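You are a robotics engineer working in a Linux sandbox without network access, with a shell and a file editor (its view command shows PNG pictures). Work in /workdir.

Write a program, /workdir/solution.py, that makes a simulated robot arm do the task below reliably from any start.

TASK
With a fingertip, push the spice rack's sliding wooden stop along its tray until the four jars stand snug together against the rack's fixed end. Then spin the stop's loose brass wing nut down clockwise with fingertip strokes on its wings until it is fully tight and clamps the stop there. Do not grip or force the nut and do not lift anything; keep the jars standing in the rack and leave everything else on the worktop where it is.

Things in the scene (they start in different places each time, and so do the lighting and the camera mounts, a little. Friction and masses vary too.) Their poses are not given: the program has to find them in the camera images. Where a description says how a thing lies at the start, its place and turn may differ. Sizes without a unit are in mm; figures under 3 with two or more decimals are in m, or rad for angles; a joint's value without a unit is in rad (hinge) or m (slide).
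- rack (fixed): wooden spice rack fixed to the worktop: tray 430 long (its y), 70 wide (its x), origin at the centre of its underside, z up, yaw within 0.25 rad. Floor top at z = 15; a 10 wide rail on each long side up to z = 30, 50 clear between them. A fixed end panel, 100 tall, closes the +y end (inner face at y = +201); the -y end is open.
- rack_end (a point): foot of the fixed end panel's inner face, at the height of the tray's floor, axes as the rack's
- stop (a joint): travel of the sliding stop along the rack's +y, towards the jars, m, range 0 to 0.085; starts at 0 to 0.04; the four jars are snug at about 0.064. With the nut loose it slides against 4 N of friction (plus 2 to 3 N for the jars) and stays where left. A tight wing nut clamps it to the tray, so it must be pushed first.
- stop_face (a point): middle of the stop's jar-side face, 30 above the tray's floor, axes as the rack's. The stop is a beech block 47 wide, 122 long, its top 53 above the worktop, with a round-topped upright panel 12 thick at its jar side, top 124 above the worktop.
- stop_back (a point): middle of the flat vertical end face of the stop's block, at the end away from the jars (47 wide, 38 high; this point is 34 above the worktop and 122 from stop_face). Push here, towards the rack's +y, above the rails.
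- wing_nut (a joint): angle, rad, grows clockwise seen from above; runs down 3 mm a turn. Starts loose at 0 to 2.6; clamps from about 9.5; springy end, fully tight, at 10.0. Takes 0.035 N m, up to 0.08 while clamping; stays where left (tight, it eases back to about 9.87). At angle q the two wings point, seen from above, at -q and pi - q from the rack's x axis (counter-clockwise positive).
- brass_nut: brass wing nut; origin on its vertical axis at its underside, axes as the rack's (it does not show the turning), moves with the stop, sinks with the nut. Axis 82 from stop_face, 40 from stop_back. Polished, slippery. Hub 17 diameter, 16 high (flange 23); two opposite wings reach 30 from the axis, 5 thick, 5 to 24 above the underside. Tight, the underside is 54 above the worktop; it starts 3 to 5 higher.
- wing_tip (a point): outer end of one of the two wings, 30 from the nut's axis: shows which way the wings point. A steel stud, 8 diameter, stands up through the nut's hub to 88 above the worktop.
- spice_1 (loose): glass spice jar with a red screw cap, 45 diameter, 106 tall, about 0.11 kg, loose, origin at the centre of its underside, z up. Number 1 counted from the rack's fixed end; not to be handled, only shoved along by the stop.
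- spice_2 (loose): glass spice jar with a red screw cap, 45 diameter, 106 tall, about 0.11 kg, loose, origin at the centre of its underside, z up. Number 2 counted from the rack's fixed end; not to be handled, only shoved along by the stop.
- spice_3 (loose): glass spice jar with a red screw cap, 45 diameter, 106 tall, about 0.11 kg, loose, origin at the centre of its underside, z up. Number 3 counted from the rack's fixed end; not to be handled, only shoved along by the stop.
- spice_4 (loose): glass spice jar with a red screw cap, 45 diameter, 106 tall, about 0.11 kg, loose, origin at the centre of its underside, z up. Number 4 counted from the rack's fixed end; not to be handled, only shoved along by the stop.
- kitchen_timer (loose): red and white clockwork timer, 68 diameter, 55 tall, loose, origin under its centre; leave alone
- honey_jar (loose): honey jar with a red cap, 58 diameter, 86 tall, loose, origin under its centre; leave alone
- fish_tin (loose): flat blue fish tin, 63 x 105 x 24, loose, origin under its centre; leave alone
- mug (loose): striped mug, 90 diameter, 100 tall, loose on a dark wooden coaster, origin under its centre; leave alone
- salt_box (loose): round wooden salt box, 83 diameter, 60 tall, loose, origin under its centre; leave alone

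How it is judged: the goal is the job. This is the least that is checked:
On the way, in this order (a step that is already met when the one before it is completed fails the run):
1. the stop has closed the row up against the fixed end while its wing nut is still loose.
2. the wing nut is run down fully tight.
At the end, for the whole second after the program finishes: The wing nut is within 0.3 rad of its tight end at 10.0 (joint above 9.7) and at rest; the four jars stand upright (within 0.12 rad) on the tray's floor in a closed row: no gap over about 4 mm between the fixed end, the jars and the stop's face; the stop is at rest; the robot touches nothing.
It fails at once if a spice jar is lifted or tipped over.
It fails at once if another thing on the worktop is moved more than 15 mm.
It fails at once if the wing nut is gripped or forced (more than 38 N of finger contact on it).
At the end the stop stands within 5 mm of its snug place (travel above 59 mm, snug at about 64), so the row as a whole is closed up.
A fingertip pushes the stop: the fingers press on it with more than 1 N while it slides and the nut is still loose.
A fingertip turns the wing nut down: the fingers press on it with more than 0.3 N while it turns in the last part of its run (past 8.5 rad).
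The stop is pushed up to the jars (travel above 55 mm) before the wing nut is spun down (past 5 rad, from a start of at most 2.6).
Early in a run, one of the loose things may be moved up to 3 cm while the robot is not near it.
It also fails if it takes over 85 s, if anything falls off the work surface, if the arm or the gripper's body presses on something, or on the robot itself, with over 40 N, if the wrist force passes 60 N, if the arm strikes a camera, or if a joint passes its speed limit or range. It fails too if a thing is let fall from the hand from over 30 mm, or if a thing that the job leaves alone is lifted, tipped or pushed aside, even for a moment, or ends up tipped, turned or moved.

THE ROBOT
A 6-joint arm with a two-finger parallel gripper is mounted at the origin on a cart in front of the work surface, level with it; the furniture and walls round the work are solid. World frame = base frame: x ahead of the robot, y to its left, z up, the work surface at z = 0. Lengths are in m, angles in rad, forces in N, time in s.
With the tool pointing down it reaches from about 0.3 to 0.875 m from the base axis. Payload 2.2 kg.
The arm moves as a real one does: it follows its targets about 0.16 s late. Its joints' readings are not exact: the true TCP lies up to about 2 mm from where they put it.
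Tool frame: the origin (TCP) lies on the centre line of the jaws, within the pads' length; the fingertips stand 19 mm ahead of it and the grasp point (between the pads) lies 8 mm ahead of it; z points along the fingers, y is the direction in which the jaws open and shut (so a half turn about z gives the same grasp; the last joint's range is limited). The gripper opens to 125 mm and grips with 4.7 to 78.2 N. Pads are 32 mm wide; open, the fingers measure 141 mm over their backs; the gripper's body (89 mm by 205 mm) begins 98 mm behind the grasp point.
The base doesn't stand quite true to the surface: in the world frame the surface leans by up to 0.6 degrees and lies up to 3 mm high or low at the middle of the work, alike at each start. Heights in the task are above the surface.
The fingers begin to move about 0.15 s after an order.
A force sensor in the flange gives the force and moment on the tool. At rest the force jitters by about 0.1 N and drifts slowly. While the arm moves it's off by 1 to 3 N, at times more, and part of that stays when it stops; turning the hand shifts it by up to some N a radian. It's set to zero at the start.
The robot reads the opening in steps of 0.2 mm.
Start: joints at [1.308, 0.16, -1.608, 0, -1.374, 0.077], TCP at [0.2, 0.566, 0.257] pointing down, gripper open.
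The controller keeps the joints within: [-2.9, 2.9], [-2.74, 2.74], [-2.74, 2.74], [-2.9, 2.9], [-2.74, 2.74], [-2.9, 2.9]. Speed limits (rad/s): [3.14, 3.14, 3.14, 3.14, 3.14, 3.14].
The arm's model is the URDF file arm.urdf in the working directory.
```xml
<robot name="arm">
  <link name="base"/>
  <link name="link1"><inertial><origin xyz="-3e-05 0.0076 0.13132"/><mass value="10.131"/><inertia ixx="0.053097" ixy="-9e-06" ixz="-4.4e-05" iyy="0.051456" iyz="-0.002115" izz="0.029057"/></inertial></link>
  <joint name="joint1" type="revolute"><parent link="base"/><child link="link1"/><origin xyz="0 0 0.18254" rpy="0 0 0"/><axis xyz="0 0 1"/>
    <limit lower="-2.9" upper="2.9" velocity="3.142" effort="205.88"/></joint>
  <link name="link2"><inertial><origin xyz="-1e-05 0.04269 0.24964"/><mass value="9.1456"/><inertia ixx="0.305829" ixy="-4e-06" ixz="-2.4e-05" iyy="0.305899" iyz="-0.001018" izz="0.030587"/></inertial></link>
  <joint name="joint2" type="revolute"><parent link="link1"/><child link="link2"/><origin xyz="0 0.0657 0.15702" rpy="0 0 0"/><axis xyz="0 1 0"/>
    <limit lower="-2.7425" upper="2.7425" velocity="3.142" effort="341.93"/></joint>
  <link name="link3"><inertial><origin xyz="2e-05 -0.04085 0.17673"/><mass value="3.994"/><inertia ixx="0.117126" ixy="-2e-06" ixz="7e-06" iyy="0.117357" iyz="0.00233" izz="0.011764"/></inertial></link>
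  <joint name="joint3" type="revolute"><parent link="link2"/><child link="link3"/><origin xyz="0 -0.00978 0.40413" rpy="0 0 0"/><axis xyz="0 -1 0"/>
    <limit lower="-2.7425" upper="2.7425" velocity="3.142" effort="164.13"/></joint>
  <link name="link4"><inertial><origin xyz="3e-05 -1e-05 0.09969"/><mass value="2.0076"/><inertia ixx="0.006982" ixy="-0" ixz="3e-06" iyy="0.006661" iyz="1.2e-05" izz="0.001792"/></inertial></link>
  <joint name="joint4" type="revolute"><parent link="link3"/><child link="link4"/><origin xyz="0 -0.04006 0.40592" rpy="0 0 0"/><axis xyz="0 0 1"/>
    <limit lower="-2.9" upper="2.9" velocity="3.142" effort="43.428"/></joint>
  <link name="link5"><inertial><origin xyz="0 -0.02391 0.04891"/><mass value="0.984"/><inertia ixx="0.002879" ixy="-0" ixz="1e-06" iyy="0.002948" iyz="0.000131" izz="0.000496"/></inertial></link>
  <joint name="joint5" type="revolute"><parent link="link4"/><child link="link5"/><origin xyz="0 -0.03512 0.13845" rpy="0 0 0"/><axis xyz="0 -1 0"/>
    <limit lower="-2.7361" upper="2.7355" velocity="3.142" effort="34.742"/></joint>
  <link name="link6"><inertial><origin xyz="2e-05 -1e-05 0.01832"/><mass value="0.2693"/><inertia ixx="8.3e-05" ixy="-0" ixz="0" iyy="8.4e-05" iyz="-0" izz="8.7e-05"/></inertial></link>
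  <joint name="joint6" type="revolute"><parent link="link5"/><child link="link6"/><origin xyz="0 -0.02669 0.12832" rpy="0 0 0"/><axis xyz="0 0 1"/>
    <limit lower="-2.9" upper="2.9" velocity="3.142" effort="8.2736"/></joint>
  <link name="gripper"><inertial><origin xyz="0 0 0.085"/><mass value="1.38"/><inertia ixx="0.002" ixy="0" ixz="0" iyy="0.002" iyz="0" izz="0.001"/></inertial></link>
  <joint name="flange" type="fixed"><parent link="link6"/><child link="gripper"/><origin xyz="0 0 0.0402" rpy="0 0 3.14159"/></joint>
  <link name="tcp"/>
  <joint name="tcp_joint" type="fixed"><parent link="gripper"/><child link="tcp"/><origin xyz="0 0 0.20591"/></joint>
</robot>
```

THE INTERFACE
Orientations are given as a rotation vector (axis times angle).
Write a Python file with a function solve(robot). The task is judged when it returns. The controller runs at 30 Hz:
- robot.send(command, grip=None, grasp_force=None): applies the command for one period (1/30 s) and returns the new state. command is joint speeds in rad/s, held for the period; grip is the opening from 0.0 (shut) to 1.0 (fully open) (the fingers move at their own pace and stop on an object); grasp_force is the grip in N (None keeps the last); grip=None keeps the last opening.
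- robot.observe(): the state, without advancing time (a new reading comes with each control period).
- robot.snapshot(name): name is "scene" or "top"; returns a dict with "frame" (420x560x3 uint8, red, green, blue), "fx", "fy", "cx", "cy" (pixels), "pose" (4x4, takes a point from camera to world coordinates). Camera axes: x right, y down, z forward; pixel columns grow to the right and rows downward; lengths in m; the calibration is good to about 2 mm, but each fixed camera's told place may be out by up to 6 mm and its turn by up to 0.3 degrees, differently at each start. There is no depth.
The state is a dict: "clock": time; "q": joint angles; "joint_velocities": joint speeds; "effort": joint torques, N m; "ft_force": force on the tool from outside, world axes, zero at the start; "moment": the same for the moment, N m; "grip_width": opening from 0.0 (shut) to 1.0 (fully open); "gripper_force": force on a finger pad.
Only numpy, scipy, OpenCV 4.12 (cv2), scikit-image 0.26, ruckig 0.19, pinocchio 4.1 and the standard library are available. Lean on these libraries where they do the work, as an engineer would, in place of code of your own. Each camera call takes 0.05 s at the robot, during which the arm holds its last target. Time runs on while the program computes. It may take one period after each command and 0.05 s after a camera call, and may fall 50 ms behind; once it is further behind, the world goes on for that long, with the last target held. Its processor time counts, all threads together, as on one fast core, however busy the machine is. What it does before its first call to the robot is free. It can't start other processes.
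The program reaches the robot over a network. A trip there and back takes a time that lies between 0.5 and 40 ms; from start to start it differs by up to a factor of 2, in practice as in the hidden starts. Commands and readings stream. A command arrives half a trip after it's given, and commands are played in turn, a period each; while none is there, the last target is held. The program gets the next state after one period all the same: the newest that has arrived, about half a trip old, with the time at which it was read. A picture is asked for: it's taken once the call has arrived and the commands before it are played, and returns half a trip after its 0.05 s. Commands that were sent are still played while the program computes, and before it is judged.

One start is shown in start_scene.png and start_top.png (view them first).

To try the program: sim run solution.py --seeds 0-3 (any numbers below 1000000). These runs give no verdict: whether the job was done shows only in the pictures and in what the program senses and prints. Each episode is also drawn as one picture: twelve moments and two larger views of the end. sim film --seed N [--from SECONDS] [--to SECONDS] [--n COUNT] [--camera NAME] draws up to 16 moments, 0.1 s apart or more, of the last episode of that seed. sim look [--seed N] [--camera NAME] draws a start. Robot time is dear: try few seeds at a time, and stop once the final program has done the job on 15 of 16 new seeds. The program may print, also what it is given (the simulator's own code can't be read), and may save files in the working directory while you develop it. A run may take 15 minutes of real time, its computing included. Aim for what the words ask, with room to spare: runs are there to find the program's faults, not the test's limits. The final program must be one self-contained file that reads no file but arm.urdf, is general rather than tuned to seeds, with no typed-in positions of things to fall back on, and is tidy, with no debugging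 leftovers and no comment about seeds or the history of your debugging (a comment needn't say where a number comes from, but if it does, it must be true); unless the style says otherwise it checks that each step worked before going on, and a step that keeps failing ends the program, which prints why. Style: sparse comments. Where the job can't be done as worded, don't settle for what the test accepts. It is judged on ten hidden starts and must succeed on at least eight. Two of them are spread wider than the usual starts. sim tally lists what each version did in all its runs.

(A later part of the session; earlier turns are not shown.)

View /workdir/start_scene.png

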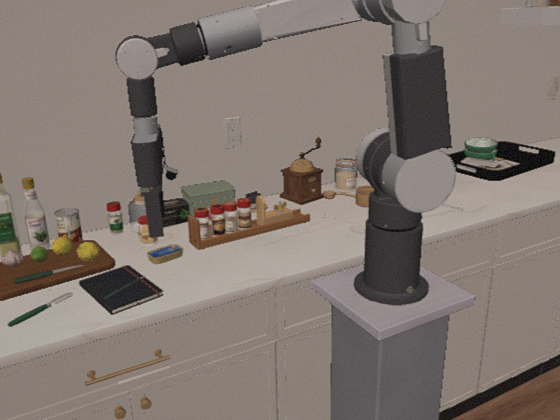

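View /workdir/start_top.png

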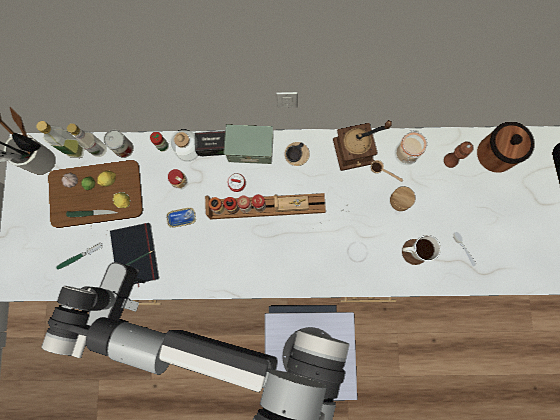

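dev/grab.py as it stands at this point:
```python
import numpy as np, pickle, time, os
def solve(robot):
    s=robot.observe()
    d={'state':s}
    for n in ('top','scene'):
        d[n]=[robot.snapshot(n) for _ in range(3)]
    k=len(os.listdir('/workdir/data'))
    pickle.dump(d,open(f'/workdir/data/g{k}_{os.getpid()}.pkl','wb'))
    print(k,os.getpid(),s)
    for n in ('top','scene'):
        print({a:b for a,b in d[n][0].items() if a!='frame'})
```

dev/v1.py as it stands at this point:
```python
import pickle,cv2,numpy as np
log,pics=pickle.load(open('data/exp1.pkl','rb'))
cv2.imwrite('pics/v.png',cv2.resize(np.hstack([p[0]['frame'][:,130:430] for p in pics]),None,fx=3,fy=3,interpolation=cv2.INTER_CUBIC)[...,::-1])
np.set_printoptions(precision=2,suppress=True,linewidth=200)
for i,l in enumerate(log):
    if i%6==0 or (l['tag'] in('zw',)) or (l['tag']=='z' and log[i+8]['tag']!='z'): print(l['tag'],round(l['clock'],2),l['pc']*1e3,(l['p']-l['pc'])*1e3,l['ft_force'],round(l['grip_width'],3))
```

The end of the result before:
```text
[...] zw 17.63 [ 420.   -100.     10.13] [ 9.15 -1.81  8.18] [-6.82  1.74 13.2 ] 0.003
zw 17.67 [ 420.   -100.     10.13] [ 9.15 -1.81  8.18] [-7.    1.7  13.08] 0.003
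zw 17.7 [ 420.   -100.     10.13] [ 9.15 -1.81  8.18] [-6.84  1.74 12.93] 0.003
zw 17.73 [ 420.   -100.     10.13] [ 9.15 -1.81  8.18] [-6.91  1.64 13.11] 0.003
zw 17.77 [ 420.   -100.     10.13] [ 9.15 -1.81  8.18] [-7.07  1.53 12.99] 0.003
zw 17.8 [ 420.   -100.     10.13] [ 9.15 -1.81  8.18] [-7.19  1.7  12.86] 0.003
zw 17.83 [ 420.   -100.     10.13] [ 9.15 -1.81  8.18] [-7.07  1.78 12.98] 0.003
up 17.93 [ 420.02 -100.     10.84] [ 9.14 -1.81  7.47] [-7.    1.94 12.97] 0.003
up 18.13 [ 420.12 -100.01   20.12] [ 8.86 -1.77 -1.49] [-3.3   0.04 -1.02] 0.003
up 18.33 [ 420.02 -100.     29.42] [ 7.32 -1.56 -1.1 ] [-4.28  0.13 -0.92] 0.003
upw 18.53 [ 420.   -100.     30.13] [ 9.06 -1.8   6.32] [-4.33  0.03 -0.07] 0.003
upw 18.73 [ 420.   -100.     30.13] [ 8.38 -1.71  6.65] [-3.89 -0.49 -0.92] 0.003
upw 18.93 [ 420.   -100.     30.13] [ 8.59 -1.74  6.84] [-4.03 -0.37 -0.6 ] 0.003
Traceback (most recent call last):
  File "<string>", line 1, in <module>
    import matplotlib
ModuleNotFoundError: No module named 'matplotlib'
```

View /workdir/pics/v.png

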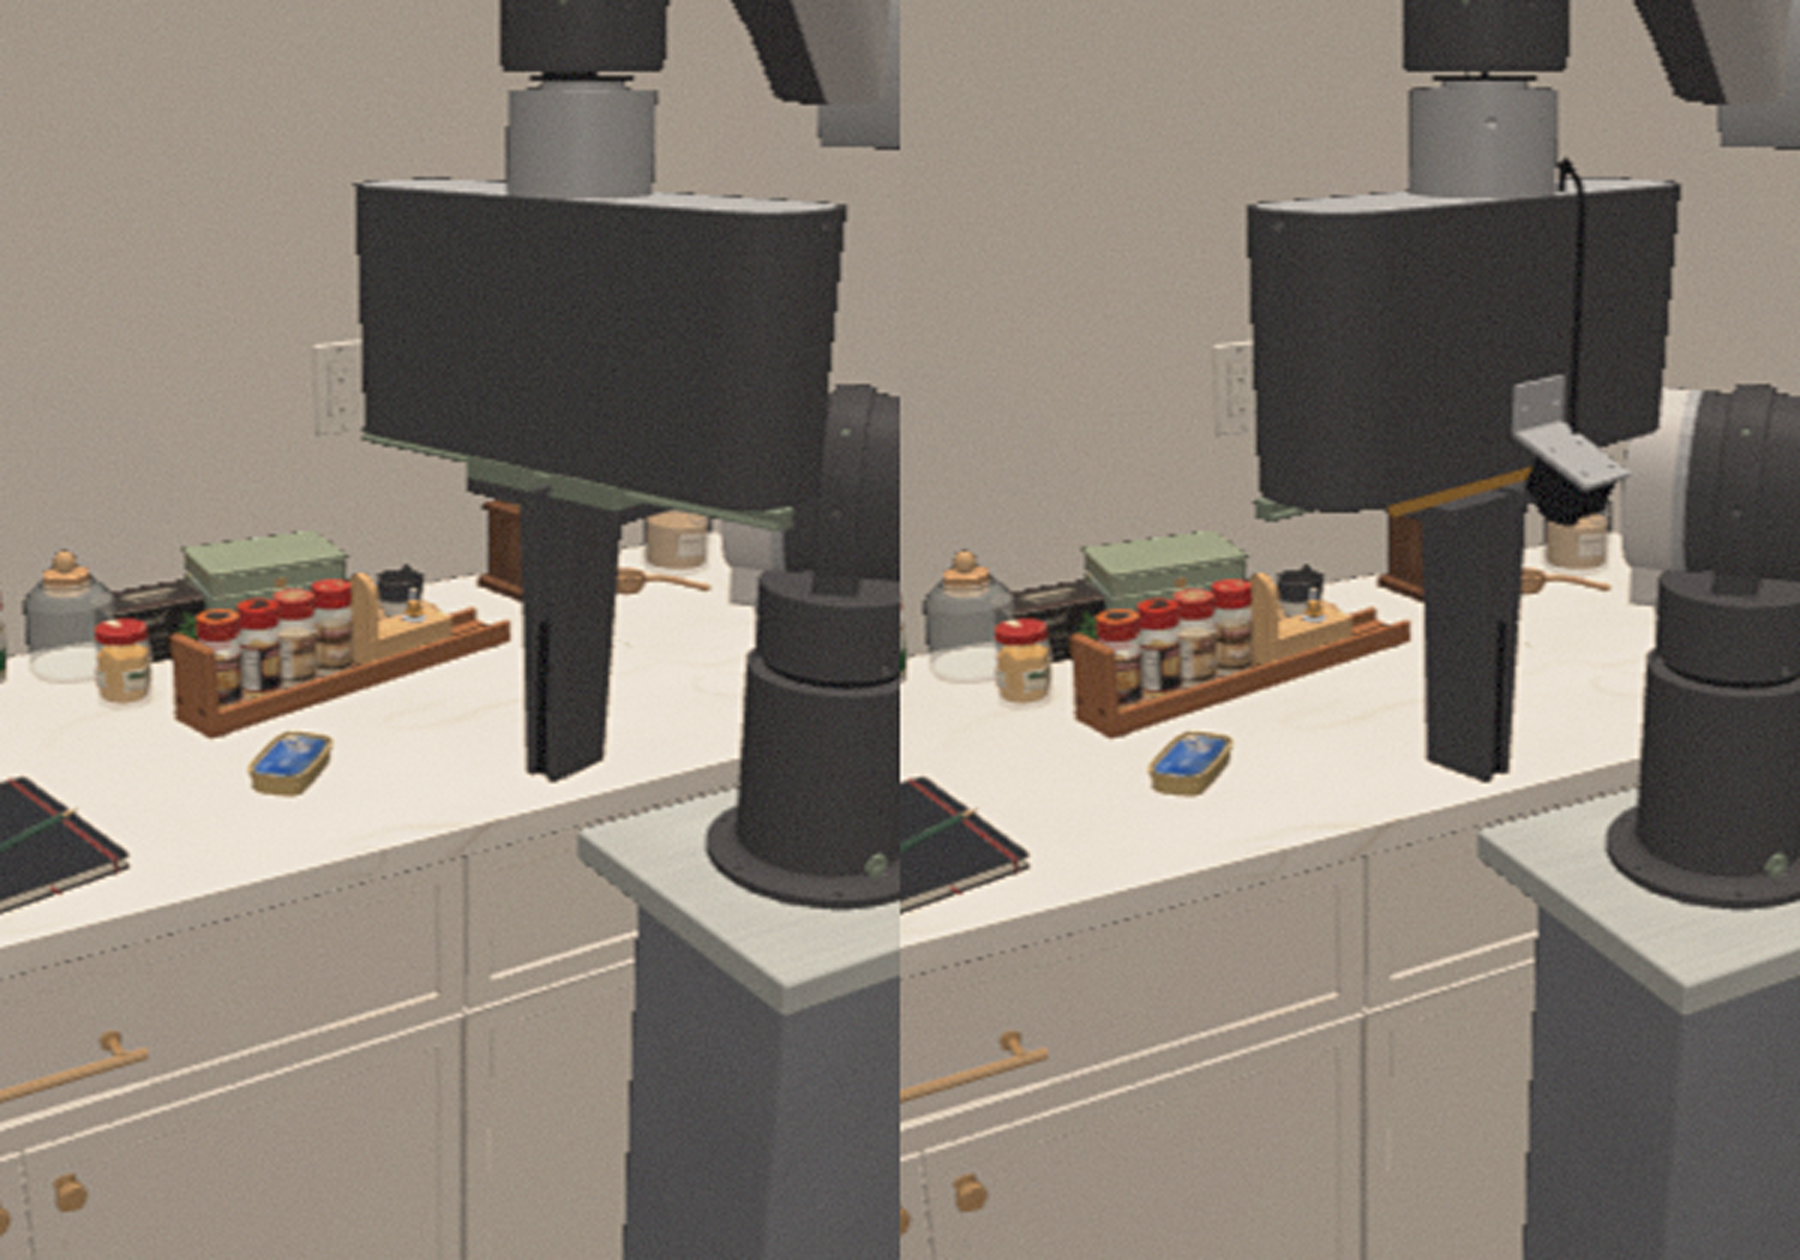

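```bash
cd /workdir; python -c "
import pickle,numpy as np
np.set_printoptions(precision=2,suppress=True,linewidth=200)
log,pics=pickle.load(open('data/exp1.pkl','rb'))
for i,l in enumerate(log):
    if i<6 or i==len(log)-1 or (l['tag'].endswith('w') and log[i+1]['tag']!=l['tag']): print(l['tag'],(l['q']-l['qc'])*1e3,l['moment'])
c=[i for i,l in enumerate(log) if l['tag']=='circ'][10:]
for lag in range(3,8):
    e=np.array([log[i]['p']-log[i-lag]['pc'] for i in c])*1e3;print(lag,e.mean(0),e.std(0))
"
cat > dev/grab.py <<'E'
import numpy as np, pickle, os
def solve(robot):
    d={n:[robot.snapshot(n) for _ in range(k)] for n,k in (('top',6),('scene',3))}
    name=f"{d['top'][0]['pose'][1,3]:.5f}"
    pickle.dump(d,open(f'/workdir/data/h{name}.pkl','wb'));print(name)
E
sim run dev/grab.py --seeds 2-13 | grep -v peaks | tr '\n' ' '
```

```text
a [-0.12  0.24 -0.43  0.06 -0.08 -0.01] [-0.03 -0.01  0.  ]
a [-0.5   0.27 -0.89  0.07 -0.   -0.12] [-0.05 -0.    0.  ]
a [-1.3  -0.16 -1.4   0.04  0.38 -0.42] [-0.03 -0.   -0.  ]
a [-2.76 -1.01 -2.34  0.    1.08 -0.98] [ 0.   -0.01 -0.01]
a [-5.18 -2.1  -4.2  -0.01  2.11 -1.86] [0.01 0.   0.  ]
a [-8.71 -3.36 -7.13 -0.01  3.35 -3.11] [-0.05 -0.02 -0.  ]
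aw [-1.18 -5.89  9.66 -2.57 -0.28  0.01] [-0.07 -0.01 -0.02]
bw [ 0.01 -5.89  9.92 -2.6  -0.31 -0.01] [-0.07  0.01  0.  ]
cw [ 0.67 -6.43 10.12 -2.06 -0.29 -0.01] [-0.05  0.03 -0.02]
dw [-0.13 -6.51 10.2  -2.4  -0.27 -0.02] [-0.05  0.04 -0.02]
cw [-0.08 -6.45  9.81 -2.15 -0.35  0.01] [-0.04  0.04 -0.02]
zw [ 0.11 -7.68 11.42 -2.42 -4.31  0.2 ] [ 0.34  0.85 -0.04]
upw [-0.01 -5.79  9.78 -2.18 -0.17  0.01] [-0.03  0.05 -0.03]
3 [ 8.45 -2.35  7.14] [2.71 2.97 0.39]
4 [ 8.41 -2.35  7.14] [1.15 1.21 0.39]
5 [ 8.38 -2.35  7.14] [0.91 0.73 0.39]
6 [ 8.34 -2.35  7.14] [2.41 2.45 0.39]
7 [ 8.3  -2.35  7.14] [4.03 4.23 0.39]
seed 2: ran (1.76 s)   printed:     0.06520 seed 3: ran (1.76 s)   printed:     0.06477 seed 4: ran (1.76 s)   printed:     0.07191 seed 5: ran (1.76 s)   printed:     0.07148 seed 6: ran (1.76 s)   printed:     0.05355 seed 7: ran (1.76 s)   printed:     0.08294 seed 8: ran (1.76 s)   printed:     0.07821 seed 9: ran (1.76 s)   printed:     0.06656 seed 10: ran (1.76 s)   printed:     0.06739 seed 11: ran (1.76 s)   printed:     0.06963 seed 12: ran (1.76 s)   printed:     0.06289 seed 13: ran (1.76 s)   printed:     0.05634 12 run
```

```bash
cd /workdir; cat > dev/vis.py <<'E'
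import numpy as np, cv2
from scipy.optimize import minimize
from scipy.ndimage import map_coordinates

def rot_z(a):
    c,s=np.cos(a),np.sin(a)
    return np.array([[c,-s,0],[s,c,0],[0,0,1.]])

class Picture:
    def __init__(self, shots):
        self.rgb=np.mean([s['frame'] for s in shots],0).astype(np.float32)
        self.cam=shots[0]
    def sample(self, image, pts):
        c=self.cam
        p=(pts-c['pose'][:3,3])@c['pose'][:3,:3]
        u=(c['fx']*p[...,0]/p[...,2]+c['cx']).astype(np.float32)
        v=(c['fy']*p[...,1]/p[...,2]+c['cy']).astype(np.float32)
        return cv2.remap(image,u,v,cv2.INTER_LINEAR)

def grid(xs,ys,z):
    return np.stack(np.broadcast_arrays(np.asarray(xs)[:,None],np.asarray(ys)[None,:],z),-1)

def find_rack(pic):
    r,g,b=np.moveaxis(pic.rgb,2,0)
    res=.003
    xs,ys=np.arange(.2,.9,res),np.arange(-.6,.6,res)
    plan=pic.sample(pic.rgb,grid(xs,ys,.02))
    white=np.median(plan.reshape(-1,3),0)
    n=pic.rgb/white
    warm=np.clip(((n[...,0]-n[...,2])/(n.sum(2)+.05)-.03)/.08,0,1)
    dark=np.clip((.85-n[...,2])/.3,0,1)
    cover=pic.sample(dark,grid(xs,ys,.02));wood=pic.sample(warm*dark,grid(xs,ys,.02))
    k=grid(np.arange(-40,41)*res,np.arange(-85,86)*res,0)
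    best=(-9,)
    for yaw in np.arange(-.36,.361,.02):
        x,y,_=np.moveaxis(np.abs(k@rot_z(yaw)),2,0)
        inner=((x<.035)&(y<.215)).astype(np.float32);ring=((x<.055)&(y<.24)&~((x<.04)&(y<.22))).astype(np.float32)
        score=cv2.filter2D(wood,-1,inner/inner.sum())-cv2.filter2D(cover,-1,ring/ring.sum())
        _,s,_,(j,i)=cv2.minMaxLoc(score)
        if s>best[0]:best=(s,xs[i],ys[j],yaw)
    s,x,y,yaw=best
    o=np.array([x,y,0])
    def edge(o,R,pts,axis_vals):
        prof=pic.sample(dark_lin,o+pts@R.T)
        return prof
    lum=n[...,2]
    def outline(p):
        o,R=np.array([p[0],p[1],0]),rot_z(p[2])
        eye=(pic.cam['pose'][:3,3]-o)@R
        d=np.array([-.003,-.0015,.0015,.003]);w=np.array([-1,-1,1,1])/2
        near=grid(-.035-d,np.linspace(-.2,.2,80),0.)
        far=grid(.035+d,np.linspace(-.2,-.06,30),.03)
        end=grid(np.linspace(-.022,.022,12),-.215-d,.015).transpose(1,0,2)
        return np.array([(w@pic.sample(lum,o+e@R.T)).mean() for e in (near,far,end)])
    p0=np.array([x,y,yaw]);sc=np.array([.004,.008,.015])
    res=minimize(lambda u:-outline(p0+u*sc)@[2,1,1],np.zeros(3),method='Nelder-Mead',options=dict(initial_simplex=np.vstack([np.zeros(3),np.eye(3)])-.25,xatol=.02,fatol=1e-3))
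    p=p0+res.x*sc
    return np.array([p[0],p[1],0]),p[2],s,outline(p),p-p0
E
cat > dev/v2.py <<'E'
import sys;sys.path.insert(0,'dev')
from vis import *
import pickle,glob,time
np.set_printoptions(precision=3,suppress=True,linewidth=200)
T=[]
for f in sorted(glob.glob('data/[gh]*.pkl')):
    d=pickle.load(open(f,'rb'));pic=Picture(d['top']);t=time.process_time()
    o,yaw,*r=find_rack(pic);print(f,o,round(yaw,3),r,time.process_time()-t)
    g=grid(np.arange(.045,-.045,-.0004),np.arange(.0,-.235,-.0004),.053)
    im=pic.sample(pic.rgb,o+g@rot_z(yaw).T);T.append(im)
T+=[T[0]*0]*(-len(T)%3)
cv2.imwrite('pics/v.png',np.vstack([np.hstack(T[i:i+3]) for i in range(0,len(T),3)])[...,::-1].astype(np.uint8))
E
python dev/v2.py
```

View /workdir/pics/v.png

```text
data/g0_923.pkl [0.573 0.193 0.   ] 0.22 [0.8169606924057007, array([0.753, 0.543, 0.471]), array([ 0.001, -0.005, -0.   ])] 0.6488242310000001
data/g1_920.pkl [0.493 0.069 0.   ] -0.248 [0.845691442489624, array([0.744, 0.534, 0.472]), array([-0.001, -0.006,  0.012])] 0.6168357500000001
data/h0.05355.pkl [ 0.482 -0.013  0.   ] -0.06 [0.7682977318763733, array([0.61 , 0.462, 0.388]), array([ 0.   , -0.004, -0.   ])] 0.6190642119999996
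data/h0.05634.pkl [0.538 0.12  0.   ] -0.122 [0.7828646898269653, array([0.644, 0.525, 0.429]), array([-0.001, -0.006, -0.002])] 0.60276072
data/h0.06289.pkl [0.465 0.17  0.   ] -0.166 [0.8740875720977783, array([0.731, 0.572, 0.471]), array([-0.002, -0.007, -0.006])] 0.6299478480000005
data/h0.06477.pkl [ 0.484 -0.086  0.   ] 0.041 [0.8337110280990601, array([0.741, 0.555, 0.456]), array([-0.001,  0.001,  0.001])] 0.5774261620000001
data/h0.06520.pkl [ 0.455 -0.069  0.   ] -0.207 [0.8664110898971558, array([0.748, 0.562, 0.456]), array([-0.   , -0.003,  0.013])] 0.6186566469999999
data/h0.06656.pkl [0.449 0.069 0.   ] 0.136 [0.8863316178321838, array([0.751, 0.572, 0.456]), array([ 0.   , -0.003, -0.004])] 0.6476211310000002
data/h0.06739.pkl [0.472 0.081 0.   ] -0.18 [0.7780040502548218, array([0.609, 0.521, 0.404]), array([-0.001, -0.006, -0.   ])] 0.614031379
data/h0.06963.pkl [ 0.443 -0.06   0.   ] -0.237 [0.863639771938324, array([0.764, 0.572, 0.485]), array([ 0.   , -0.003,  0.003])] 0.5423614400000005
data/h0.07148.pkl [0.528 0.011 0.   ] -0.114 [0.860357940196991, array([0.775, 0.571, 0.46 ]), array([-0.002, -0.004,  0.006])] 0.5381983379999999
data/h0.07191.pkl [0.49 0.   0.  ] -0.217 [0.8810900449752808, array([0.748, 0.53 , 0.478]), array([-0.001, -0.003,  0.003])] 0.5684332210000012
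data/h0.07821.pkl [0.525 0.032 0.   ] 0.142 [0.8442447781562805, array([0.744, 0.546, 0.459]), array([ 0.001, -0.004,  0.002])] 0.5877705790000007
data/h0.08294.pkl [0.474 0.043 0.   ] -0.136 [0.868945837020874, array([0.747, 0.595, 0.481]), array([ 0.001, -0.005,  0.004])] 0.5740806579999997
```

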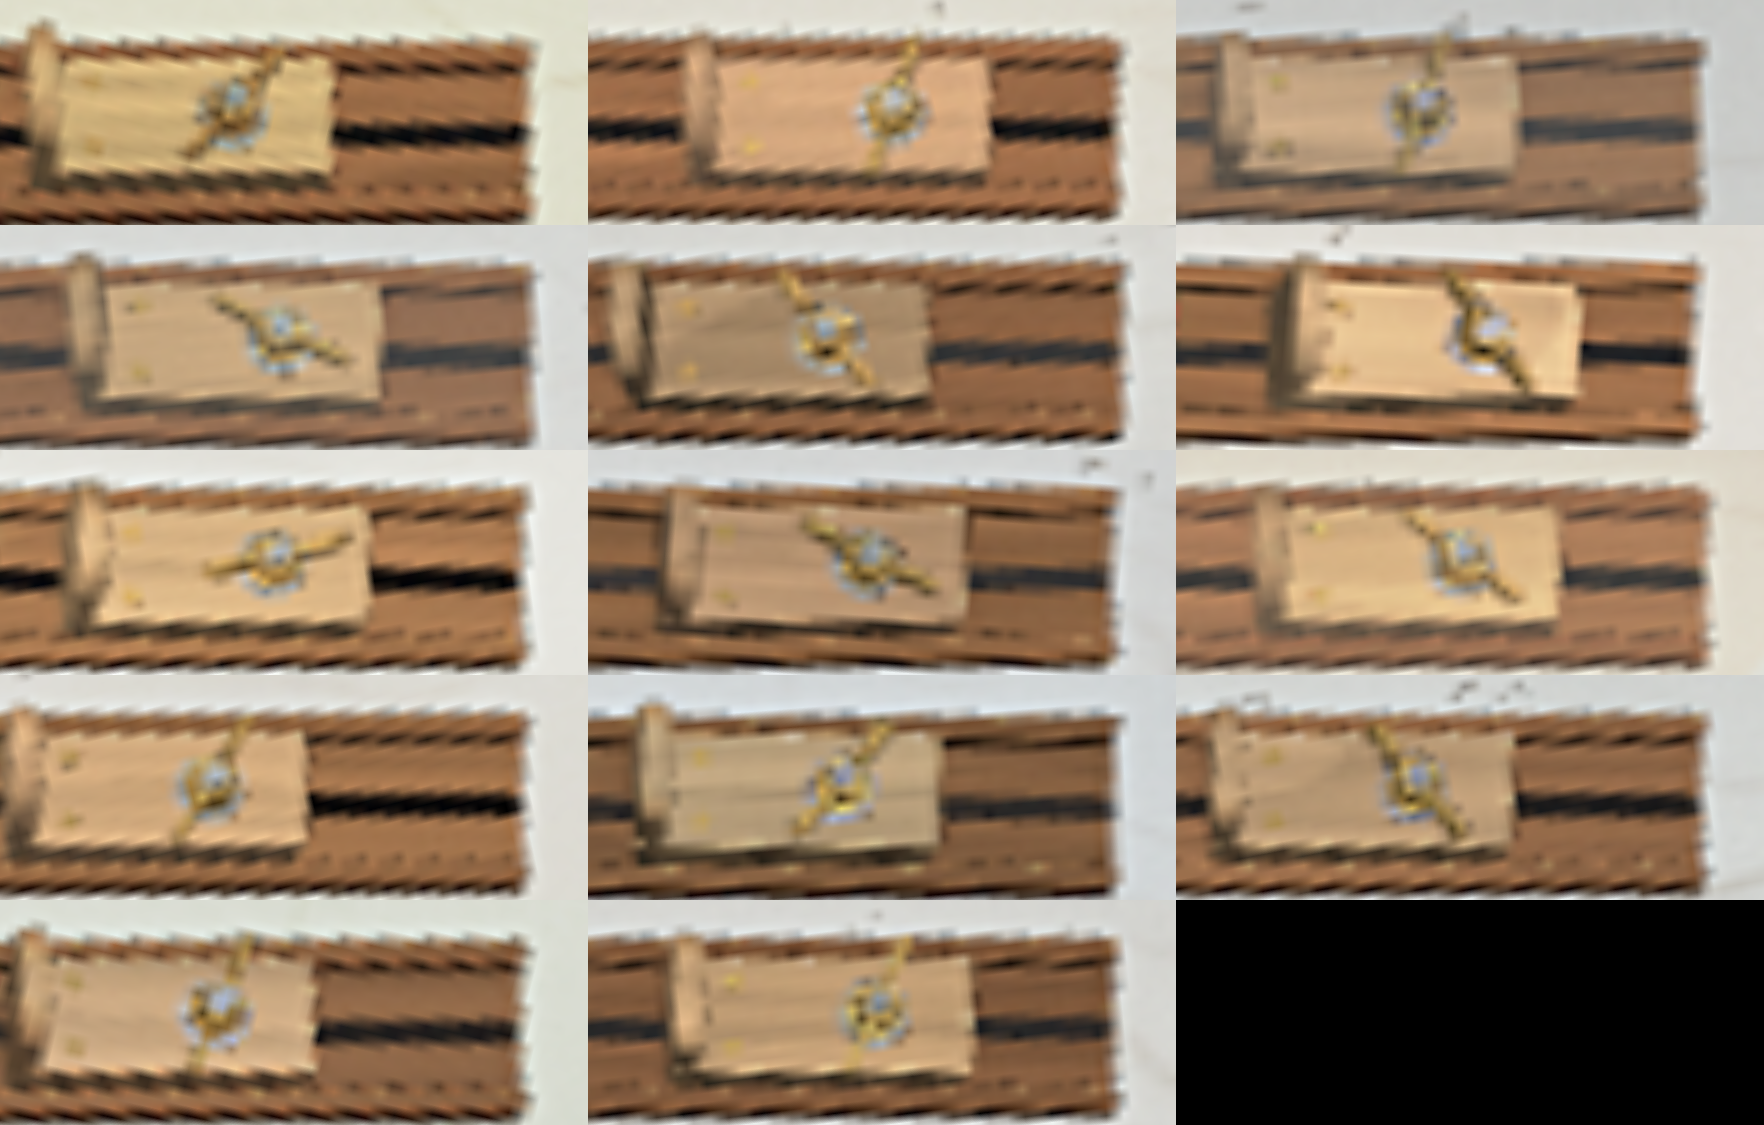

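```bash
cd /workdir; cat > solution.py <<'E'
"""Close up the spice rack's row of jars, then stroke its wing nut tight.

The top camera finds the rack, the stop and the wings; touch then pins down the
nut's axis. The shut fingers are the fingertip, and are kept square to the rack.
"""
from collections import deque

import cv2
import numpy as np
import pinocchio as pin
import ruckig
from scipy.optimize import minimize
from scipy.spatial.transform import Rotation, Slerp

DT = 1 / 30
X, Y, Z = np.eye(3)

TIP_AHEAD = 0.019
TIP_HALF = np.array([0.016, 0.008])

RACK_HALF = np.array([0.035, 0.215])
FLOOR_TOP, RAIL_TOP, BLOCK_TOP = 0.015, 0.030, 0.053
BLOCK_HALF_WIDTH = 0.0235
SNUG_TRAVEL, SNUG_TOLERANCE = 0.064, 0.004
SNUG_BACK = 0.201 - 4 * 0.045 - 0.122
BACK_TO_NUT = 0.040
WING_REACH, WING_HALF_THICKNESS, TIGHT_WING_TOP = 0.030, 0.0025, 0.078
NUT_PITCH = 0.003 / (2 * np.pi)
LOOSE_MIDDLE, TIGHT, TIGHT_AT_REST = 1.3, 10.0, 9.87

TRAVEL_HEIGHT, HOP_HEIGHT, STROKE_HEIGHT, PUSH_HEIGHT = 0.19, 0.098, 0.063, 0.040
CAMERA_SLACK = 0.018
STROKE_STANDOFF = 0.019
TOUCH_FORCE, BUMP_FORCE, SNUG_FORCE, TIGHT_FORCE = 4.0, 8.0, 13.0, 11.0
TIME_LIMIT = 80.0


class StepFailed(Exception):
    pass


def rot_z(angle):
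    return pin.rpy.rpyToMatrix(0.0, 0.0, angle)


def half_turn_wrap(angle):
    return (angle + np.pi / 2) % np.pi - np.pi / 2


def grid(xs, ys, z):
    return np.stack(np.broadcast_arrays(np.asarray(xs)[:, None], np.asarray(ys)[None, :], z), -1)


def arc_lengths(points):
    return np.r_[0.0, np.cumsum(np.linalg.norm(np.diff(points, axis=0), axis=1))]


class Frame:
    def __init__(self, x, y, yaw):
        self.origin, self.axes = np.array([x, y, 0.0]), rot_z(yaw)

    def to_world(self, points):
        return self.origin + points @ self.axes.T

    def from_world(self, points):
        return (points - self.origin) @ self.axes


class TopView:
    def __init__(self, shots):
        self.camera = shots[0]
        rgb = np.mean([shot["frame"] for shot in shots], axis=0, dtype=np.float32) + 4
        worktop = self.sample(rgb, grid(np.arange(0.3, 0.7, 0.01), np.arange(-0.4, 0.4, 0.01), 0.0))
        self.red, self.green, self.blue = cv2.split(rgb / np.median(worktop, axis=(0, 1)))

    def sample(self, image, points):
        camera = self.camera
        local = (points - camera["pose"][:3, 3]) @ camera["pose"][:3, :3]
        u = camera["fx"] * local[..., 0] / local[..., 2] + camera["cx"]
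        v = camera["fy"] * local[..., 1] / local[..., 2] + camera["cy"]
        return cv2.remap(image, u.astype(np.float32), v.astype(np.float32), cv2.INTER_LINEAR)

    def rough_rack(self):
        """Best place for a tray-sized patch of wood with bare worktop round it."""
        cell = 0.004
        xs, ys = np.arange(0.2, 0.9, cell), np.arange(-0.6, 0.6, cell)
        warmth = (self.red - self.blue) / (self.red + self.green + self.blue)
        covered = np.clip((0.85 - self.blue) / 0.3, 0, 1)
        wood = covered * np.clip((warmth - 0.03) / 0.08, 0, 1)
        covered, wood = (self.sample(image, grid(xs, ys, 0.02)) for image in (covered, wood))
        window = grid(np.arange(-35, 36) * cell, np.arange(-65, 66) * cell, 0.0)
        candidates = []
        for yaw in np.arange(-0.4, 0.41, 0.025):
            outside = (np.abs(window @ rot_z(yaw))[..., :2] - RACK_HALF).max(axis=-1)
            tray, border = outside < 0, (outside > 0.005) & (outside < 0.022)
            score = cv2.filter2D(wood, -1, tray / tray.sum()) - cv2.filter2D(covered, -1, border / border.sum())
            _, best, _, (column, row) = cv2.minMaxLoc(score)
            candidates.append((best, xs[row], ys[column], yaw))
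        score, *pose = max(candidates)
        return np.array(pose) if score > 0.55 else None

    def rack(self):
        """The rack's frame, fitted to the two sides and the open end of its outline."""
        rough = self.rough_rack()
        if rough is None:
            return None
        across = np.array([-0.003, -0.0015, 0.0015, 0.003])
        edges = (
            grid(-RACK_HALF[0] - across, np.linspace(-0.2, 0.2, 80), 0.0),
            grid(RACK_HALF[0] + across, np.linspace(-0.2, -0.06, 30), RAIL_TOP),
            grid(np.linspace(-0.022, 0.022, 12), -RACK_HALF[1] - across, FLOOR_TOP).swapaxes(0, 1),
        )
        scale = np.array([0.004, 0.010, 0.015])

        def contrasts(change):
            frame = Frame(*(rough + change * scale))
            return np.array([np.mean(np.sign(across) @ self.sample(self.blue, frame.to_world(edge))) / 2
                             for edge in edges])

        simplex = np.vstack([np.zeros(3), np.eye(3)]) - 0.25
        fit = minimize(lambda change: -contrasts(change) @ [2, 1, 1], np.zeros(3), method="Nelder-Mead",
                       options={"initial_simplex": simplex, "xatol": 0.02, "fatol": 1e-3})
        return Frame(*(rough + fit.x * scale)) if contrasts(fit.x).min() > 0.15 else None

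    def stop_travel(self, rack):
        """From the step between the pale block's back edge and the dark tray."""
        travels = np.arange(-0.01, 0.09, 0.0005)
        points = grid(np.linspace(-0.018, 0.018, 13), SNUG_BACK - SNUG_TRAVEL + travels, BLOCK_TOP)

        def brightness(shifts):
            return np.mean([self.sample(self.green, rack.to_world(points + shift * Y)) for shift in shifts],
                           axis=(0, 1))

        near = np.linspace(0.001, 0.006, 4)
        step = brightness(near) - brightness(-near)
        best = np.argmax(step)
        return travels[best] if step[best] > 0.08 else None

    def wing_angle(self, rack, travel):
        """The nut's angle up to half turns, from the yellowest line through its axis."""
        yellow = np.log(self.green) - np.log(self.red * self.blue) / 2
        centre = np.array([0.0, SNUG_BACK - SNUG_TRAVEL + travel + BACK_TO_NUT, TIGHT_WING_TOP - 0.004])
        angles = np.linspace(0, np.pi, 90, endpoint=False)
        radii = np.outer([-1, 1], np.linspace(0.016, 0.028, 7)).ravel()
        rays = np.stack([np.cos(angles), -np.sin(angles), 0 * angles], -1)
        lines = rays[:, None] * radii[:, None]
        shifts = grid([-0.0015, 0, 0.0015], [-0.0015, 0, 0.0015], 0.0).reshape(-1, 3)
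        score = np.max([self.sample(yellow, rack.to_world(centre + shift + lines)).mean(axis=1)
                        for shift in shifts], axis=0)
        best = np.argmax(score)
        rival = score[np.abs(half_turn_wrap(angles - angles[best])) > 0.5].max()
        return angles[best] if score[best] - rival > 0.02 else None


class Hand:
    """Moves the fingertip; positions and forces are given in self.frame."""

    def __init__(self, robot):
        self.model = pin.buildModelFromUrdf("arm.urdf")
        self.data = self.model.createData()
        self.tcp = self.model.getFrameId("tcp")
        self.robot = robot
        self.state = robot.observe()
        self.target = np.array(self.state["q"])
        self.frame = Frame(0.0, 0.0, 0.0)
        self.forces = deque([np.zeros(3)], maxlen=6)
        self.force_zero = np.zeros(3)

    def tcp_pose(self, q):
        pin.framesForwardKinematics(self.model, self.data, q)
        return self.data.oMf[self.tcp].copy()

    def tip_at(self, q):
        return self.frame.from_world(self.tcp_pose(q).act(TIP_AHEAD * Z))

    def tip(self):
        return self.tip_at(np.array(self.state["q"]))

    def goal(self):
        return self.tip_at(self.target)

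    def force(self):
        return (np.mean(list(self.forces)[-2:], axis=0) - self.force_zero) @ self.frame.axes

    def send(self, speeds):
        self.state = self.robot.send(speeds, grip=0.0, grasp_force=30.0)
        self.target = self.target + speeds * DT
        self.forces.append(np.array(self.state["ft_force"]))

    def step(self, tip, rotation):
        position = self.frame.to_world(tip) - rotation @ (TIP_AHEAD * Z)
        q = self.target.copy()
        for _ in range(3):
            pose = self.tcp_pose(q)
            error = np.r_[position - pose.translation, pin.log3(rotation @ pose.rotation.T)]
            jacobian = pin.computeFrameJacobian(self.model, self.data, q, self.tcp, pin.LOCAL_WORLD_ALIGNED)
            q += np.linalg.solve(jacobian, error)
        speeds = (q - self.target) / DT
        if np.abs(speeds).max() > 2.8 or np.abs(q).max() > 2.7:
            raise StepFailed("the path is beyond the arm's limits")
        self.send(speeds)

    def wait(self, seconds):
        for _ in range(round(seconds / DT)):
            self.send(np.zeros(6))

    def tare(self):
        self.wait(0.35)
        self.force_zero = np.mean(self.forces, axis=0)

    def resync(self):
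        """Take out the standing offset between the summed commands and the joints."""
        self.wait(0.5)
        self.target = np.array(self.state["q"])

    def follow(self, waypoints, speed, until=None):
        """Run along the waypoints, pointing down; True if `until` cut the move short."""
        points = np.vstack([self.goal(), waypoints])
        lengths = arc_lengths(points)
        down = self.frame.axes @ np.diag([1.0, -1.0, -1.0])
        turn = Slerp([0, 1], Rotation.from_matrix([self.tcp_pose(self.target).rotation, down]))
        request, profile = ruckig.InputParameter(1), ruckig.Trajectory(1)
        request.target_position = [lengths[-1]]
        request.max_velocity, request.max_acceleration, request.max_jerk = [speed], [0.8], [6.0]
        ruckig.Ruckig(1).calculate(request, profile)
        for t in np.arange(DT, profile.duration + DT, DT):
            done = profile.at_time(min(t, profile.duration))[0][0]
            tip = np.array([np.interp(done, lengths, column) for column in points.T])
            self.step(tip, turn(np.clip(done / lengths[-1], 0, 1)).as_matrix())
            if until and until():
                return True
        for _ in range(6 if until else 0):
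            self.wait(DT)
            if until():
                return True
        return False

    def move(self, point, speed=0.2):
        self.follow([point], speed)

    def move_to_height(self, height):
        self.move(np.r_[self.goal()[:2], height])

    def press(self, direction, distance, speed, force):
        """Advance until resisted by `force`; returns where that was, or None."""
        if not self.follow([self.goal() + distance * direction], speed, lambda: -self.force() @ direction > force):
            return None
        contact = self.tip()
        self.move(contact - 0.003 * direction)
        return contact

    def look(self):
        return TopView([self.robot.snapshot("top") for _ in range(4)])

    def stand_aside(self):
        """Rise and swing out from under the top camera."""
        self.move_to_height(TRAVEL_HEIGHT)
        self.move(self.frame.from_world(rot_z(-0.55) @ self.frame.to_world(self.goal())), 0.5)
        self.wait(0.2)


class StrokePath:
    """The fingertip's clockwise way round the nut, at a constant gap from the axis.

    `bearings` holds the direction into which each point shoves the wing ahead of it.
    """

    def __init__(self):
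        normals = np.radians(np.arange(419.5, 0, -1))
        outward = np.c_[np.cos(normals), np.sin(normals)]
        corners = STROKE_STANDOFF * outward + TIP_HALF * np.sign(outward)
        lengths = arc_lengths(corners)
        self.points = np.column_stack([np.interp(np.arange(0, lengths[-1], 0.0005), lengths, c) for c in corners.T])
        self.bearings = np.unwrap([self.wing_bearing(point) for point in self.points])
        self.bearings += 2 * np.pi * np.round((np.pi - self.bearings.mean()) / (2 * np.pi))

    @staticmethod
    def wing_bearing(centre):
        span = np.linspace(-1, 1, 65)
        tip = centre + grid(span, span[::2], 0.0).reshape(-1, 3)[:, :2] * TIP_HALF
        tip = tip[:, 0] + 1j * tip[:, 1]
        tip = tip[np.abs(tip) < WING_REACH]
        middle = complex(*centre)
        lead = np.angle(tip / middle) - np.arcsin(WING_HALF_THICKNESS / np.abs(tip))
        return (np.angle(middle) + lead.min(initial=np.pi)) % (2 * np.pi)

    def between(self, start, end, nut):
        chosen = self.points[np.argmax(self.bearings <= start):np.argmax(self.bearings <= end) + 1]
        return nut + np.c_[chosen, np.full(len(chosen), STROKE_HEIGHT)]


def find_rack(hand):
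    for _ in range(3):
        view = hand.look()
        rack = view.rack()
        travel = view.stop_travel(rack) if rack else None
        if travel is not None:
            return rack, travel
    raise StepFailed("cannot see the rack and its stop")


def inspect(hand):
    """The stop's travel and the wings' angle (up to half turns)."""
    hand.stand_aside()
    for _ in range(3):
        view = hand.look()
        travel = view.stop_travel(hand.frame)
        angle = view.wing_angle(hand.frame, travel) if travel is not None else None
        if angle is not None:
            return travel, angle
    raise StepFailed("cannot see the stop and the nut's wings")


def lower_behind_stop(hand, travel):
    y = SNUG_BACK - SNUG_TRAVEL + travel - TIP_HALF[1] - CAMERA_SLACK
    hand.move([0.0, y, TRAVEL_HEIGHT], 0.5)
    hand.resync()
    for _ in range(2):
        hand.move([0.0, y, BLOCK_TOP + 0.008])
        hand.tare()
        if hand.press(-Z, hand.goal()[2] - PUSH_HEIGHT, 0.012, TOUCH_FORCE) is None:
            return
        hand.move_to_height(BLOCK_TOP + 0.008)
        y -= 0.012
    raise StepFailed("no room for the fingertip behind the stop")


def push_stop(hand):
    """Push until the row is solid; returns the y of the stop's back face."""
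    hand.tare()
    nearly_snug = SNUG_BACK - TIP_HALF[1] - CAMERA_SLACK
    contact = hand.press(Y, nearly_snug - hand.goal()[1], 0.02, SNUG_FORCE)
    if contact is None:
        contact = hand.press(Y, 2.2 * CAMERA_SLACK, 0.007, SNUG_FORCE)
    if contact is None:
        raise StepFailed("the stop never came up against the jars")
    return contact[1] + TIP_HALF[1]


def feel_for_nut(hand, back):
    """Touch the block's side and the rail; returns the foot of the nut's axis on the worktop."""
    beside = -(BLOCK_HALF_WIDTH + TIP_HALF[0] + CAMERA_SLACK)
    hand.move([beside, back - TIP_HALF[1] - 0.004, PUSH_HEIGHT], 0.1)
    hand.move([beside, back + 0.003, PUSH_HEIGHT], 0.1)
    hand.tare()
    side = hand.press(X, 2.2 * CAMERA_SLACK, 0.01, TOUCH_FORCE)
    if side is None:
        raise StepFailed("did not feel the stop's side")
    hand.tare()
    rail = hand.press(-Z, 0.02, 0.007, TOUCH_FORCE)
    if rail is None:
        raise StepFailed("did not feel the rail")
    hand.move(hand.goal() + [-0.008, -0.004, 0.006])
    return np.array([side[0] + TIP_HALF[0] + BLOCK_HALF_WIDTH, back + BACK_TO_NUT, rail[2] - RAIL_TOP])


def close_row(hand, travel):
    """Returns the nut's place and angle once the camera confirms that the stop is snug."""
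    for _ in range(2):
        lower_behind_stop(hand, travel)
        nut = feel_for_nut(hand, push_stop(hand))
        travel, angle = inspect(hand)
        if travel > SNUG_TRAVEL - SNUG_TOLERANCE:
            return nut, LOOSE_MIDDLE + half_turn_wrap(angle - LOOSE_MIDDLE)
    raise StepFailed(f"the stop sticks at {travel * 1000:.0f} mm")


def lower_behind_wing(hand, path, nut, angle, bearing):
    """Set the fingertip down between the wings; returns the bearing it starts from."""
    wing_top = nut[2] + TIGHT_WING_TOP + NUT_PITCH * (TIGHT - angle)
    for start in (bearing + 0.55, bearing + 1.2):
        entry = path.between(start, start, nut)[0]
        hand.move(np.r_[entry[:2], nut[2] + HOP_HEIGHT])
        hand.move_to_height(wing_top + 0.003)
        hand.tare()
        if hand.press(-Z, 0.007, 0.008, TOUCH_FORCE) is None:
            hand.move(entry, 0.06)
            return start
        hand.move_to_height(nut[2] + HOP_HEIGHT)
    raise StepFailed("no room for the fingertip between the wings")


def stroke(hand, path, nut, angle):
    """One stroke; returns the nut's new angle and whether it met its end.

    Strokes keep to the nut's -x side, where they press the stop towards the jars.
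    """
    bearing = np.radians(210) + half_turn_wrap(-angle - np.radians(210))
    start = lower_behind_wing(hand, path, nut, angle, bearing)
    end = np.pi / 2
    tight_bearing = bearing - (TIGHT - angle)
    slow_from = max(tight_bearing + 0.4, end)

    def resisted(force):
        return lambda: np.linalg.norm(hand.force()) > force

    hand.tare()
    stalled = hand.follow(path.between(start, slow_from, nut), 0.05, resisted(TIGHT_FORCE))
    if slow_from > end and not stalled:
        stalled = hand.follow(path.between(slow_from, end, nut), 0.006, resisted(TIGHT_FORCE))
    if stalled:
        hand.wait(0.4)
    reached = path.wing_bearing((hand.tip() - nut)[:2])
    hand.follow(path.between(reached + 0.3, reached + 0.05, nut)[::-1], 0.04)
    hand.move_to_height(nut[2] + HOP_HEIGHT)
    return angle + bearing - reached, stalled


def run_nut_down(hand, path, nut, angle):
    hand.move(np.r_[nut[:2] - 0.02 * Y[:2], TRAVEL_HEIGHT], 0.5)
    for _ in range(6):
        if hand.state["clock"] > TIME_LIMIT - 8:
            raise StepFailed("out of time")
        angle, stalled = stroke(hand, path, nut, angle)
        print(f"stroke to {angle:.2f} rad")
        if stalled and abs(half_turn_wrap(angle - TIGHT)) < 0.35:
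            return
        if angle > TIGHT + 0.5:
            angle -= np.pi
    raise StepFailed("the nut never came tight")


def solve(robot):
    path = StrokePath()
    hand = Hand(robot)
    try:
        hand.frame, travel = find_rack(hand)
        nut, angle = close_row(hand, travel)
        run_nut_down(hand, path, nut, angle)
        travel, angle = inspect(hand)
        angle = TIGHT_AT_REST + half_turn_wrap(angle - TIGHT_AT_REST)
        print(f"stop at {travel * 1000:.1f} mm, nut at {angle:.2f} rad")
    except StepFailed as failure:
        print(f"Giving up: {failure}")
E
cat > dev/v2.py <<'E'
import sys;sys.path.insert(0,'.')
from solution import *
import pickle,glob,time
np.set_printoptions(precision=3,suppress=True,linewidth=200)
T=[]
for f in sorted(glob.glob('data/[gh]*.pkl')):
    d=pickle.load(open(f,'rb'));t=time.process_time();v=TopView(d['top'][:4])
    R=v.rack();tr=v.stop_travel(R);a=v.wing_angle(R,tr);print(f,R.origin,round(tr,4),a,round(time.process_time()-t,2))
    g=grid(np.arange(.045,-.045,-.0004),np.arange(.0,-.235,-.0004),.074)
    im=v.sample(d['top'][0]['frame'],R.to_world(g));y=SNUG_BACK-SNUG_TRAVEL+tr+.04
    px=lambda x,y:(int(-y/.0004),int((.045-x)/.0004))
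    for s in(-1,1):cv2.circle(im,px(s*.034*np.cos(a),y-s*.034*np.sin(a)),4,(0,255,0),-1)
    cv2.circle(im,px(0,y),3,(255,0,0),-1);T.append(im)
T+=[T[0]*0]*(-len(T)%3)
cv2.imwrite('pics/v.png',np.vstack([np.hstack(T[i:i+3]) for i in range(0,len(T),3)])[...,::-1].astype(np.uint8))
p=StrokePath();print(np.c_[p.points*1e3,np.degrees(p.bearings)][::16],np.diff(p.bearings).max())
E
python dev/v2.py
```

View /workdir/pics/v.png

```text
data/g0_923.pkl [0.573 0.193 0.   ] 0.0325 0.7330382858376184 0.32
data/g1_920.pkl [0.493 0.069 0.   ] 0.0045 0.3141592653589793 0.33
data/h0.05355.pkl [ 0.482 -0.013  0.   ] 0.029 0.3141592653589793 0.33
data/h0.05634.pkl [0.539 0.12  0.   ] 0.0135 1.9896753472735358 0.32
data/h0.06289.pkl [0.465 0.17  0.   ] 0.0295 2.443460952792061 0.32
data/h0.06477.pkl [ 0.484 -0.087  0.   ] 0.004 2.548180707911721 0.33
data/h0.06520.pkl [ 0.455 -0.07   0.   ] 0.018 1.3264502315156905 0.33
data/h0.06656.pkl [0.45  0.069 0.   ] 0.0145 2.0245819323134224 0.33
data/h0.06739.pkl [0.472 0.081 0.   ] 0.0125 2.234021442552742 0.32
data/h0.06963.pkl [ 0.443 -0.06   0.   ] 0.043 0.5235987755982988 0.33
data/h0.07148.pkl [0.528 0.011 0.   ] 0.0245 0.7330382858376184 0.33
data/h0.07191.pkl [0.491 0.001 0.   ] 0.0305 2.443460952792061 0.34
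data/h0.07821.pkl [0.525 0.032 0.   ] 0.04 0.3839724354387525 0.31
data/h0.08294.pkl [0.474 0.043 0.   ] 0.0115 0.4188790204786391 0.32
[[ 25.643  24.371 388.749]
 [ 31.492  18.999 376.963]
 [ 34.634  11.707 362.328]
 [ 34.999   3.731 339.959]
 [ 34.999  -4.269 320.8  ]
 [ 34.522 -12.233 307.242]
 [ 31.174 -19.434 295.978]
 [ 25.175 -24.637 283.214]
 [ 17.574 -26.934 267.19 ]
 [  9.575 -26.999 244.157]
 [  1.575 -26.999 226.778]
 [ -6.425 -26.999 215.394]
 [-14.425 -26.999 214.835]
 [-22.303 -25.924 212.167]
 [-29.078 -21.782 202.619]
 [-33.569 -15.233 189.185]
 [-34.999  -7.42  170.694]
 [-34.999   0.58  148.809]
 [-34.991   8.58  133.186]
 [-33.095  16.291 120.308]
 [-28.213  22.554 109.465]
 [-21.198  26.275  95.245]
 [-13.265  26.999  74.325]
 [ -5.265  26.999  53.954]
 [  2.735  26.999  40.025]
 [ 10.735  26.999  35.045]
 [ 18.726  26.803  34.194]
 [ 26.173  24.047  27.712]
 [ 31.843  18.487  15.819]
 [ 34.746  11.096   1.147]] 8.881784197001252e-16
```

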